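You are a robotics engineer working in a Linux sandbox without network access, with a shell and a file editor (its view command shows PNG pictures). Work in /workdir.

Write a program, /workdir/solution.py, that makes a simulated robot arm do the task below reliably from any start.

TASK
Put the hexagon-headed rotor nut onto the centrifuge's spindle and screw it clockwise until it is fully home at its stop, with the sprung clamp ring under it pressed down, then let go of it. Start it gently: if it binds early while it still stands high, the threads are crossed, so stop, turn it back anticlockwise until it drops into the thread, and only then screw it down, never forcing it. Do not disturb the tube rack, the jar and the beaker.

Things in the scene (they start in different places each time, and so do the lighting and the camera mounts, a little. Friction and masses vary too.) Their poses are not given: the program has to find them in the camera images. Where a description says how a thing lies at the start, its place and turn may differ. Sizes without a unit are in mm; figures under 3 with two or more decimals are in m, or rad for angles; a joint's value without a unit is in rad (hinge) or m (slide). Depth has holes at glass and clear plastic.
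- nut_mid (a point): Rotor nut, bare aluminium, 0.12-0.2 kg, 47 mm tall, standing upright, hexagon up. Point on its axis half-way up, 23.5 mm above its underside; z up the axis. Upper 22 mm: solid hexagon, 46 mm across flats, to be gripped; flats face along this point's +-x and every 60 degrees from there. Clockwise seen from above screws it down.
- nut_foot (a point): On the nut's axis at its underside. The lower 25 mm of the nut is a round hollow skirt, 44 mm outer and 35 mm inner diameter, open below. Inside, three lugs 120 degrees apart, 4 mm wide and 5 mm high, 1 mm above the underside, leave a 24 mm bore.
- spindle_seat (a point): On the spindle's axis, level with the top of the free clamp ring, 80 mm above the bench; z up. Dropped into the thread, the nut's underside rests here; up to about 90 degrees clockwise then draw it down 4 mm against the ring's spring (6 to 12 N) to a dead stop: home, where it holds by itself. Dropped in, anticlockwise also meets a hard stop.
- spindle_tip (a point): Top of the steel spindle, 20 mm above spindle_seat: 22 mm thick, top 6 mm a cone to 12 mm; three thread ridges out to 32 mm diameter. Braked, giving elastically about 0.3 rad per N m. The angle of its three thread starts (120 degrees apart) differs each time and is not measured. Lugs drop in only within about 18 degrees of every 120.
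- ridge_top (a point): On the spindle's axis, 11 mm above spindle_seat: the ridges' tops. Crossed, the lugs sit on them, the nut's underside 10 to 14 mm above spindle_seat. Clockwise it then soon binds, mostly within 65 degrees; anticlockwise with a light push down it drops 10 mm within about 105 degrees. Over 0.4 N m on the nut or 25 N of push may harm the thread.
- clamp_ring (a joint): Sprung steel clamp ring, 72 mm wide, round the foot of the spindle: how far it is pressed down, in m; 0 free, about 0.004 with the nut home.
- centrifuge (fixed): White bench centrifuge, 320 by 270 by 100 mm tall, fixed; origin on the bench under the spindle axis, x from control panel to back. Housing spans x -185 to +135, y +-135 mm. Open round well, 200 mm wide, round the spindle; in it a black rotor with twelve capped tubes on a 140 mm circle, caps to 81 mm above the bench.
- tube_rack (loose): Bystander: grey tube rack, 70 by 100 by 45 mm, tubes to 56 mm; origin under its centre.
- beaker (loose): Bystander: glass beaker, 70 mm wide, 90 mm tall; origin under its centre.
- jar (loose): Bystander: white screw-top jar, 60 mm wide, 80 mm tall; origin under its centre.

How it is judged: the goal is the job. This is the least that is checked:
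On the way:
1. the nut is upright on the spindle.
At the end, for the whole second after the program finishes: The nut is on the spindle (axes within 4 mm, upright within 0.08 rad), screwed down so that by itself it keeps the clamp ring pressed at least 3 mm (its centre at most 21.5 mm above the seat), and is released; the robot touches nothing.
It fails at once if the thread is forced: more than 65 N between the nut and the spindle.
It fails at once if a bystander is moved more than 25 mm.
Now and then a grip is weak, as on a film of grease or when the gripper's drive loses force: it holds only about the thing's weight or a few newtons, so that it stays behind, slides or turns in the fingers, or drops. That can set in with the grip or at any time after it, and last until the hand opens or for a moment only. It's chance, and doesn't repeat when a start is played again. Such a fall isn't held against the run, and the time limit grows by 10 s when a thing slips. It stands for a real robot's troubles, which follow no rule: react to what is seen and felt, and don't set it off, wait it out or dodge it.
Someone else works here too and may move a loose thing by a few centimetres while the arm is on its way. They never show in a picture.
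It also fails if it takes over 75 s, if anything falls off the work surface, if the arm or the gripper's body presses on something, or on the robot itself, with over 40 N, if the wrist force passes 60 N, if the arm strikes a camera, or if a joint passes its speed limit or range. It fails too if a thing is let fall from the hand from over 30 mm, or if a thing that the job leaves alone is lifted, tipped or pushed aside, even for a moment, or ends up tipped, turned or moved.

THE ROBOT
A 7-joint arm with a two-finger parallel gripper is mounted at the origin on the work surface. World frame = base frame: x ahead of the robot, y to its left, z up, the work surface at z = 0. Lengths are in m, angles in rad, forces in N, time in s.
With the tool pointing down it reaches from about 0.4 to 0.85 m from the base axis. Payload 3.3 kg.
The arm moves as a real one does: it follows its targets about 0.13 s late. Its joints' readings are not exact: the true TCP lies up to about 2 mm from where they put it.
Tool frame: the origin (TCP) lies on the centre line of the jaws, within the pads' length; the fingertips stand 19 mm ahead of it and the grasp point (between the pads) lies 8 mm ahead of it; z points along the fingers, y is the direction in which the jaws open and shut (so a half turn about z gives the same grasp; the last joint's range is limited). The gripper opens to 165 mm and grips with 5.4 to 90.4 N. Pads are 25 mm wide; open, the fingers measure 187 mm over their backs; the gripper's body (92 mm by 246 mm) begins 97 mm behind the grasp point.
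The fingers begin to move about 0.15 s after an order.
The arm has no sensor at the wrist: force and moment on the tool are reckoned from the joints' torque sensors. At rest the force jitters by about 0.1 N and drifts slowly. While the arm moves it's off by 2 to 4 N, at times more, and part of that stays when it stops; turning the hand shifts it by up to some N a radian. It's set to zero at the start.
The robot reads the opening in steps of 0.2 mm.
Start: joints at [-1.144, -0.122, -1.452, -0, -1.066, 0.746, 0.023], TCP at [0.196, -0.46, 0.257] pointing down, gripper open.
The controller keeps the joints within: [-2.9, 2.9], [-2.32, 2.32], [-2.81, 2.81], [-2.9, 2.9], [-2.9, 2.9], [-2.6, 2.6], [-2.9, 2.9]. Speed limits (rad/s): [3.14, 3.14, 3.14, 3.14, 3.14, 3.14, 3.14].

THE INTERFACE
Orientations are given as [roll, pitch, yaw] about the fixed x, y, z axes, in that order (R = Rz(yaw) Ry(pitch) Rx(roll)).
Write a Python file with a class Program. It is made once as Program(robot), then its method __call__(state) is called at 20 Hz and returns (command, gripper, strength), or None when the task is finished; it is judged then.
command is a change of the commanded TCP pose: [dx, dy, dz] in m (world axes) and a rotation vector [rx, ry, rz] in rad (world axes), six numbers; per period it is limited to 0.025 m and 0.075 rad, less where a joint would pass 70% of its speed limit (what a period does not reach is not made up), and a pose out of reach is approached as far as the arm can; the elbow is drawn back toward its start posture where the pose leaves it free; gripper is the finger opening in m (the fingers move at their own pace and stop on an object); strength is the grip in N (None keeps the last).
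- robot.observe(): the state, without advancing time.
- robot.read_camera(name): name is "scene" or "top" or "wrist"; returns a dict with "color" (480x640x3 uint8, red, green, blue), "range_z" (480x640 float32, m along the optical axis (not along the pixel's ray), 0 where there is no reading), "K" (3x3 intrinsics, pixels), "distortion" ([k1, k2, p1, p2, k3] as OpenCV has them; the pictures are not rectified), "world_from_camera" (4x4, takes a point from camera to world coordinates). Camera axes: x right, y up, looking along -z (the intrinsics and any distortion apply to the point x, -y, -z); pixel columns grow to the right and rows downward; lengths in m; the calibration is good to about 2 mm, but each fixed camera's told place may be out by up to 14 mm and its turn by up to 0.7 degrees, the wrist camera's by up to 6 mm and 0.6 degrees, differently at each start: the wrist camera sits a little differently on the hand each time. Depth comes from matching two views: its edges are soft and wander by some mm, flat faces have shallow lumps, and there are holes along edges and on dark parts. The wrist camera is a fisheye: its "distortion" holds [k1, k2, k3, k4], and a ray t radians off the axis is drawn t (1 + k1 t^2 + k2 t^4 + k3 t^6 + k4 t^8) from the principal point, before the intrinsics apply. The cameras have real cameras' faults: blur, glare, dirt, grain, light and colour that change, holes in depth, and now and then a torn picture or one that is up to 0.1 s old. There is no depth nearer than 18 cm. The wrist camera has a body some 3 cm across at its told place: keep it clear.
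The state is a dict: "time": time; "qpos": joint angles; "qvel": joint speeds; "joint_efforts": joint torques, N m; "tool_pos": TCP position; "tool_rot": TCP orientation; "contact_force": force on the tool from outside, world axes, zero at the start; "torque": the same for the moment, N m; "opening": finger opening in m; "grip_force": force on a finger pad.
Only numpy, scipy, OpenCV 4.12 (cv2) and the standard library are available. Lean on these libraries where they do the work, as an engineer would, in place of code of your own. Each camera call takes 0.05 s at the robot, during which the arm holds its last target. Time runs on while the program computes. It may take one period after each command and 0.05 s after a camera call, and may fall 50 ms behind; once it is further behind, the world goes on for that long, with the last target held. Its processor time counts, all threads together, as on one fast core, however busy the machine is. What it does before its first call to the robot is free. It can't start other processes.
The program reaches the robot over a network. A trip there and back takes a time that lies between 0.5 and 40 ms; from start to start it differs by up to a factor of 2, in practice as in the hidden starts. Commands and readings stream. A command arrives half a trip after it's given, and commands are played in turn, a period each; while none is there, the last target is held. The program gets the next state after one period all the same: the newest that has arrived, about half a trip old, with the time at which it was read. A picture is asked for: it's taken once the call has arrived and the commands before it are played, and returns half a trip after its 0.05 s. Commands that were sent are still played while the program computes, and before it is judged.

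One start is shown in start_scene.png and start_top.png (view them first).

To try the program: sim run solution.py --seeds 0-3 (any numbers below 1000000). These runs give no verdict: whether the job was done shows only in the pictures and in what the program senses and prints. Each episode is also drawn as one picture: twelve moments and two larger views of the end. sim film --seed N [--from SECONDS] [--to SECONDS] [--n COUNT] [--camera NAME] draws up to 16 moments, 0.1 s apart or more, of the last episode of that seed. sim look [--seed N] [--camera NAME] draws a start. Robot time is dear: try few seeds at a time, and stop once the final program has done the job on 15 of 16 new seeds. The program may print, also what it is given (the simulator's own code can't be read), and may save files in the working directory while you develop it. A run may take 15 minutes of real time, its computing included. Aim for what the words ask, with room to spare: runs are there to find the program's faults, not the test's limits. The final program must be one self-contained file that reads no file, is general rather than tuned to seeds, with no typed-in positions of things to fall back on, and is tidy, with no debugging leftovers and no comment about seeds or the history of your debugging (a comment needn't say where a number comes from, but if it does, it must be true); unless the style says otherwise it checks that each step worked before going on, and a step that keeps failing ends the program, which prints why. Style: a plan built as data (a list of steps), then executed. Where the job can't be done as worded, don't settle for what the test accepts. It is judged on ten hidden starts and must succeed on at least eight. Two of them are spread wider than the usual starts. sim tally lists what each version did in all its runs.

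```bash
cd /workdir; ls -la; sim --help; nproc; python3 -c "import sys;print(sys.version)"; pip list 2>/dev/null
```

View /workdir/start_scene.png

View /workdir/start_top.png

```text
total 584
drwxr-xr-x  3 agent agent   4096 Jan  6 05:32 .
drwxr-xr-x 23 root  root    4096 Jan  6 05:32 ..
drwxr-xr-x  2 agent agent   4096 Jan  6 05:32 pics
-rw-r--r--  1 agent agent 293181 Jan  1  1970 start_scene.png
-rw-r--r--  1 agent agent 288091 Jan  1  1970 start_top.png
usage: sim [-h] {run,look,film,tally} ...

positional arguments:
  {run,look,film,tally}

options:
  -h, --help            show this help message and exit
4
3.13.15 (main, Aug  5 2026, 12:25:43) [GCC 15.3.0]
```

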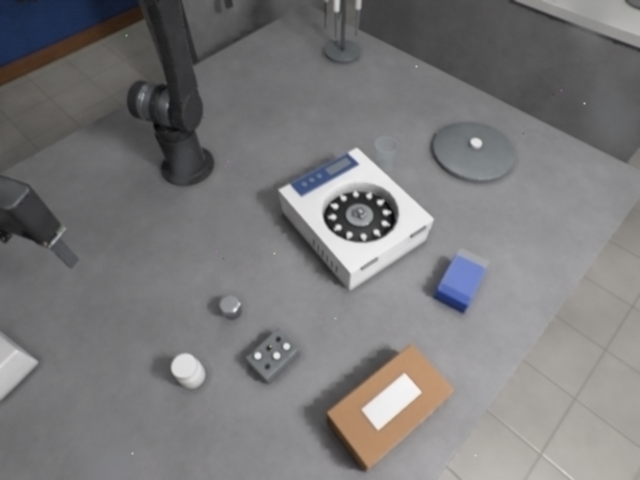

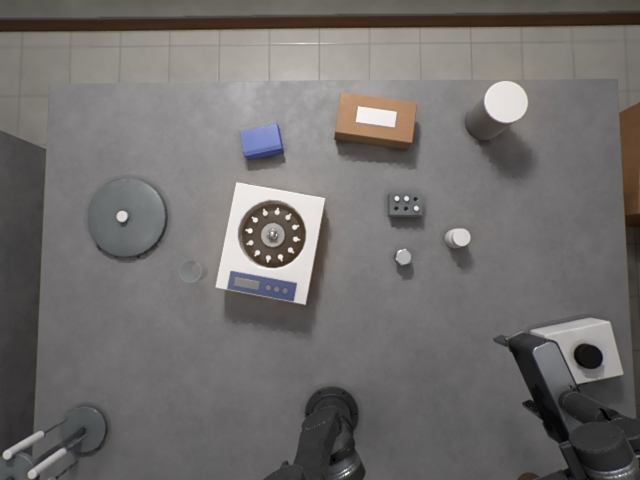

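```bash
cd /workdir; sim run --help; sim look --help; sim film --help; sim tally; ls pics; python3 -c "import numpy,scipy,cv2;print(numpy.__version__,scipy.__version__,cv2.__version__)"; python3 -c "import matplotlib"; for s in 1 2 3; do sim look --seed $s --camera top; done; sim look --seed 1 --camera wrist
```

```text
usage: sim run [-h] [--seeds SEEDS] [--film] program

positional arguments:
  program

options:
  -h, --help     show this help message and exit
  --seeds SEEDS
  --film
usage: sim look [-h] [--seed SEED] [--camera CAMERA]

options:
  -h, --help       show this help message and exit
  --seed SEED
  --camera CAMERA
usage: sim film [-h] [--seed SEED] [--from START] [--to STOP] [--n N]
                [--camera CAMERA]

options:
  -h, --help       show this help message and exit
  --seed SEED
  --from START
  --to STOP
  --n N
  --camera CAMERA
no runs yet
2.3.5 1.16.1 4.12.0
picture: /workdir/pics/look_1.png
picture: /workdir/pics/look_2.png
picture: /workdir/pics/look_3.png
picture: /workdir/pics/look_4.png
Traceback (most recent call last):
  File "<string>", line 1, in <module>
    import matplotlib
ModuleNotFoundError: No module named 'matplotlib'
```

View /workdir/pics/look_1.png

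View /workdir/pics/look_2.png

View /workdir/pics/look_3.png

View /workdir/pics/look_4.png

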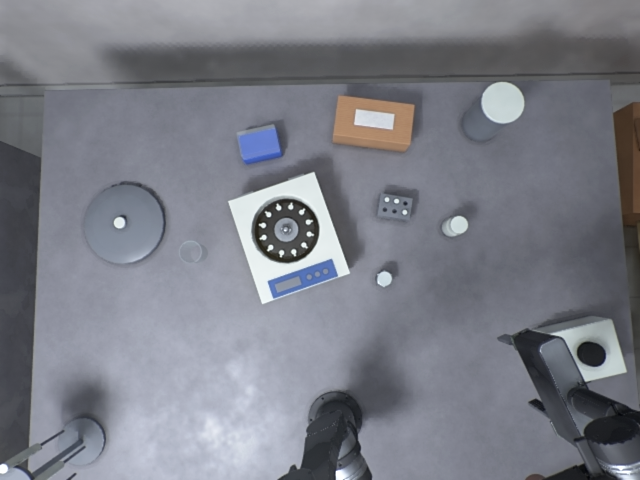

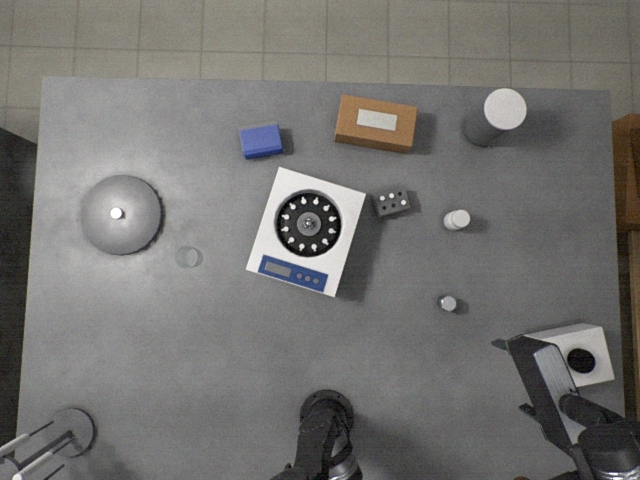

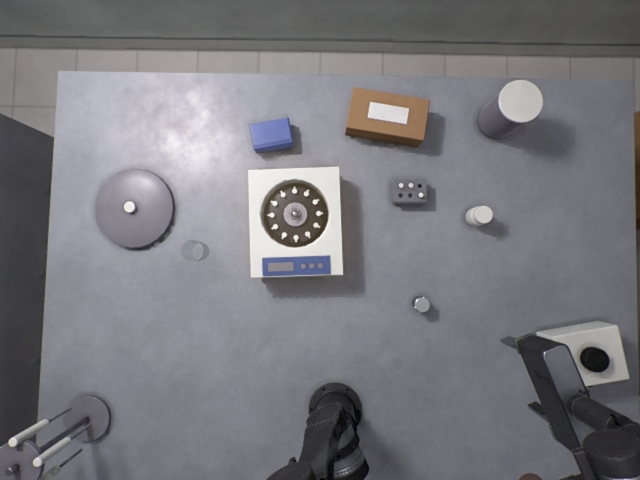

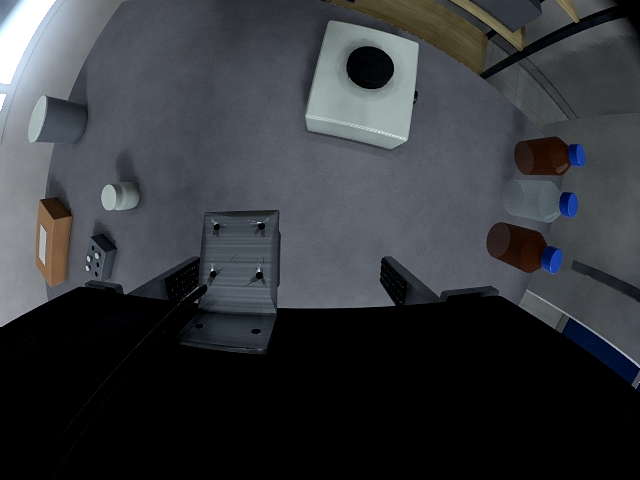

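```bash
cd /workdir; mkdir -p dev data; cat > dev/probe0.py <<'E'
import numpy as np, pickle, time, os
class Program:
    def __init__(s, robot):
        s.r=robot; s.n=0
    def __call__(s, st):
        d={'st':st}
        for c in ('top','scene','wrist'):
            d[c]=[s.r.read_camera(c) for _ in range(3)]
        k=len([f for f in os.listdir('/workdir/data') if f.startswith('p0')])
        pickle.dump(d,open('/workdir/data/p0_%d_%d.pkl'%(k,os.getpid()),'wb'))
        np.set_printoptions(precision=4,suppress=True)
        print(st)
        for c in ('top','scene','wrist'):
            print(c,{k:v for k,v in d[c][0].items() if k not in('color','range_z')})
        return None
E
time sim run dev/probe0.py --seeds 0-2; ls data
```

```text
seed 0: ran (1.94 s)
  peaks (forces smoothed over 0.04 s; joint_speed as a share of its limit): {'wrist_N': 0.08, 'joint_speed': 0.0}
  printed:
    {'time': 0.0, 'qpos': array([-1.1442, -0.1201, -1.4544,  0.    , -1.0671,  0.7438,  0.0233]), 'qvel': array([-0.0011,  0.0003, -0.0011, -0.0001,  0.0001,  0.0005,  0.0001]), 'joint_efforts': array([  1.9663, -22.472 ,  26.5586,  -1.6336,   2.4787,   0.1024,
             0.0138]), 'tool_pos': array([ 0.1961, -0.4593,  0.2549]), 'tool_rot': array([-3.1415, -0.0036,  1.9742]), 'contact_force': array([0., 0., 0.]), 'torque': array([-0.0025, -0.0016, -0.0038]), 'grip_force': 0.0, 'opening': 0.16528299999999999}
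    top {'K': array([[391.81,   0.  , 319.48],
           [  0.  , 391.29, 238.18],
           [  0.  ,   0.  ,   1.  ]]), 'distortion': array([-0.0513,  0.063 , -0.0003,  0.0013, -0.0217]), 'world_from_camera': array([[-0.013 ,  0.9972, -0.073 ,  0.4738],
           [-0.9999, -0.0129,  0.0024,  0.0331],
           [ 0.0015,  0.0731,  0.9973,  1.2262],
           [ 0.    ,  0.    ,  0.    ,  1.    ]])}
    scene {'K': array([[438.3467,   0.    , 319.5   ],
           [  0.    , 438.3467, 239.5   ],
           [  0.    ,   0.    ,   1.    ]]), 'distortion': array([-0.05,  0.06,  0.  ,  0.  ,  0.  ]), 'world_from_camera': array([[ 0.7259, -0.5773,  0.374 ,  0.9581],
           [ 0.6878,  0.6075, -0.3973, -0.4014],
           [ 0.0021,  0.5457,  0.838 ,  1.0315],
           [ 0.    ,  0.    ,  0.    ,  1.    ]])}
    wrist {'K': array([[247.14 ,   0.   , 317.42 ],
           [  0.   , 247.244, 241.988],
           [  0.   ,   0.   ,   1.   ]]), 'distortion': array([-0.0218,  0.0016, -0.0009, -0.0003]), 'world_from_camera': array([[-0.9196,  0.3843,  0.0809,  0.2015],
           [-0.3927, -0.8997, -0.1906, -0.5288],
           [-0.0005, -0.207 ,  0.9783,  0.4433],
           [ 0.    ,  0.    ,  0.    ,  1.    ]])}
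seed 1: ran (1.92 s)
  peaks (forces smoothed over 0.04 s; joint_speed as a share of its limit): {'wrist_N': 0.08, 'joint_speed': 0.0}
  printed:
    {'time': 0.0, 'qpos': array([-1.1441, -0.1201, -1.4545,  0.    , -1.0671,  0.7439,  0.0232]), 'qvel': array([-0.001 ,  0.0006,  0.0007,  0.0007,  0.0003, -0.0003,  0.0004]), 'joint_efforts': array([  1.9683, -22.4573,  26.5656,  -1.616 ,   2.4918,   0.108 ,
             0.0135]), 'tool_pos': array([ 0.196 , -0.4593,  0.2549]), 'tool_rot': array([-3.1415, -0.0038,  1.9743]), 'contact_force': array([0., 0., 0.]), 'torque': array([ 0.0038, -0.0086,  0.0025]), 'grip_force': 0.0, 'opening': 0.16528299999999999}
    top {'K': array([[391.81,   0.  , 319.48],
           [  0.  , 391.29, 238.18],
           [  0.  ,   0.  ,   1.  ]]), 'distortion': array([-0.0513,  0.063 , -0.0003,  0.0013, -0.0217]), 'world_from_camera': array([[-0.0199,  0.9963, -0.0836,  0.4464],
           [-0.9998, -0.0204, -0.006 ,  0.0467],
           [-0.0077,  0.0834,  0.9965,  1.2409],
           [ 0.    ,  0.    ,  0.    ,  1.    ]])}
    scene {'K': array([[438.3467,   0.    , 319.5   ],
           [  0.    , 438.3467, 239.5   ],
           [  0.    ,   0.    ,   1.    ]]), 'distortion': array([-0.05,  0.06,  0.  ,  0.  ,  0.  ]), 'world_from_camera': array([[ 0.7398, -0.5565,  0.378 ,  0.9644],
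           [ 0.6727,  0.604 , -0.4273, -0.4205],
           [ 0.0095,  0.5705,  0.8213,  0.9855],
           [ 0.    ,  0.    ,  0.    ,  1.    ]])}
    wrist {'K': array([[247.14 ,   0.   , 317.42 ],
           [  0.   , 247.244, 241.988],
           [  0.   ,   0.   ,   1.   ]]), 'distortion': array([-0.0218,  0.0016, -0.0009, -0.0003]), 'world_from_camera': array([[-0.9196,  0.3843,  0.0809,  0.2015],
           [-0.3927, -0.8997, -0.1906, -0.5288],
           [-0.0005, -0.207 ,  0.9783,  0.4433],
           [ 0.    ,  0.    ,  0.    ,  1.    ]])}
seed 2: ran (1.96 s)
  peaks (forces smoothed over 0.04 s; joint_speed as a share of its limit): {'wrist_N': 0.08, 'joint_speed': 0.0}
  printed:
    {'time': 0.0, 'qpos': array([-1.1441, -0.1201, -1.4545,  0.    , -1.0671,  0.7439,  0.0232]), 'qvel': array([ 0.0004,  0.001 ,  0.0002, -0.0008,  0.0001, -0.0007,  0.0001]), 'joint_efforts': array([  1.9661, -22.4708,  26.5436,  -1.6338,   2.4827,   0.1034,
            -0.0022]), 'tool_pos': array([ 0.1961, -0.4593,  0.2549]), 'tool_rot': array([-3.1415, -0.0038,  1.9743]), 'contact_force': array([0., 0., 0.]), 'torque': array([ 0.0009,  0.0049, -0.0027]), 'grip_force': 0.0, 'opening': 0.16528299999999999}
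    top {'K': array([[391.81,   0.  , 319.48],
           [  0.  , 391.29, 238.18],
           [  0.  ,   0.  ,   1.  ]]), 'distortion': array([-0.0513,  0.063 , -0.0003,  0.0013, -0.0217]), 'world_from_camera': array([[ 0.0133,  0.9965, -0.0823,  0.4649],
           [-0.9996,  0.0152,  0.0226,  0.0598],
           [ 0.0238,  0.082 ,  0.9963,  1.2552],
           [ 0.    ,  0.    ,  0.    ,  1.    ]])}
    scene {'K': array([[438.3467,   0.    , 319.5   ],
           [  0.    , 438.3467, 239.5   ],
           [  0.    ,   0.    ,   1.    ]]), 'distortion': array([-0.05,  0.06,  0.  ,  0.  ,  0.  ]), 'world_from_camera': array([[ 0.7191, -0.5813,  0.3809,  0.9749],
           [ 0.6949,  0.6074, -0.3849, -0.3888],
           [-0.0076,  0.5414,  0.8407,  1.0094],
           [ 0.    ,  0.    ,  0.    ,  1.    ]])}
    wrist {'K': array([[247.14 ,   0.   , 317.42 ],
           [  0.   , 247.244, 241.988],
           [  0.   ,   0.   ,   1.   ]]), 'distortion': array([-0.0218,  0.0016, -0.0009, -0.0003]), 'world_from_camera': array([[-0.9196,  0.3843,  0.0809,  0.2015],
           [-0.3927, -0.8997, -0.1906, -0.5287],
           [-0.0005, -0.207 ,  0.9783,  0.4433],
           [ 0.    ,  0.    ,  0.    ,  1.    ]])}
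3 run
p0_0_1127.pkl
p0_1_1129.pkl
p0_2_1126.pkl

real	0m8.133s
user	0m0.032s
sys	0m0.004s
```

```bash
cd /workdir; cat > dev/u.py <<'E'
import numpy as np, cv2, pickle, glob
from scipy.spatial.transform import Rotation as Rot
np.set_printoptions(precision=4,suppress=True,linewidth=160)
def rays(f,fish):
    u,v=np.meshgrid(np.arange(640.),np.arange(480.)); p=np.stack([u,v],-1).reshape(-1,1,2)
    n=(cv2.fisheye.undistortPoints(p,f['K'],f['distortion'][:4]) if fish else cv2.undistortPoints(p,f['K'],f['distortion'])).reshape(480,640,2)
    return np.dstack([n[...,0],-n[...,1],-np.ones((480,640))])
def cloud(f,fish):
    T=f['world_from_camera']; P=(rays(f,fish)*f['range_z'][...,None])@T[:3,:3].T+T[:3,3]
    P[f['range_z']==0]=np.nan; return P
def hm(z,a=-0.02,b=0.13):
    im=cv2.applyColorMap(np.clip(np.nan_to_num((z-a)/(b-a))*255,0,255).astype('u1'),cv2.COLORMAP_TURBO); im[np.isnan(z)]=0; return im
E
cat > dev/v0.py <<'E'
from u import *
rows=[]
for fn in sorted(glob.glob('data/p0*')):
    d=pickle.load(open(fn,'rb'))
    rows.append(np.hstack([hm(cloud(d[c][0],c=='wrist')[...,2]) for c in('top','scene','wrist')]))
    st=d['st'];T=np.eye(4);T[:3,:3]=Rot.from_euler('xyz',st['tool_rot']).as_matrix();T[:3,3]=st['tool_pos']
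    print(np.linalg.inv(T)@d['wrist'][0]['world_from_camera'])
cv2.imwrite('pics/a.png',np.vstack(rows))
E
python3 dev/v0.py
```

View /workdir/pics/a.png

```text
[[-0.0002 -0.9791 -0.2034 -0.0653]
 [-1.      0.0003 -0.0005 -0.0223]
 [ 0.0006  0.2034 -0.9791 -0.1886]
 [ 0.      0.      0.      1.    ]]
[[-0.0001 -0.9791 -0.2033 -0.0653]
 [-1.      0.0002 -0.0005 -0.0223]
 [ 0.0006  0.2033 -0.9791 -0.1886]
 [ 0.      0.      0.      1.    ]]
[[-0.0002 -0.9791 -0.2035 -0.0653]
 [-1.      0.0003 -0.0005 -0.0223]
 [ 0.0006  0.2035 -0.9791 -0.1886]
 [ 0.      0.      0.      1.    ]]
```

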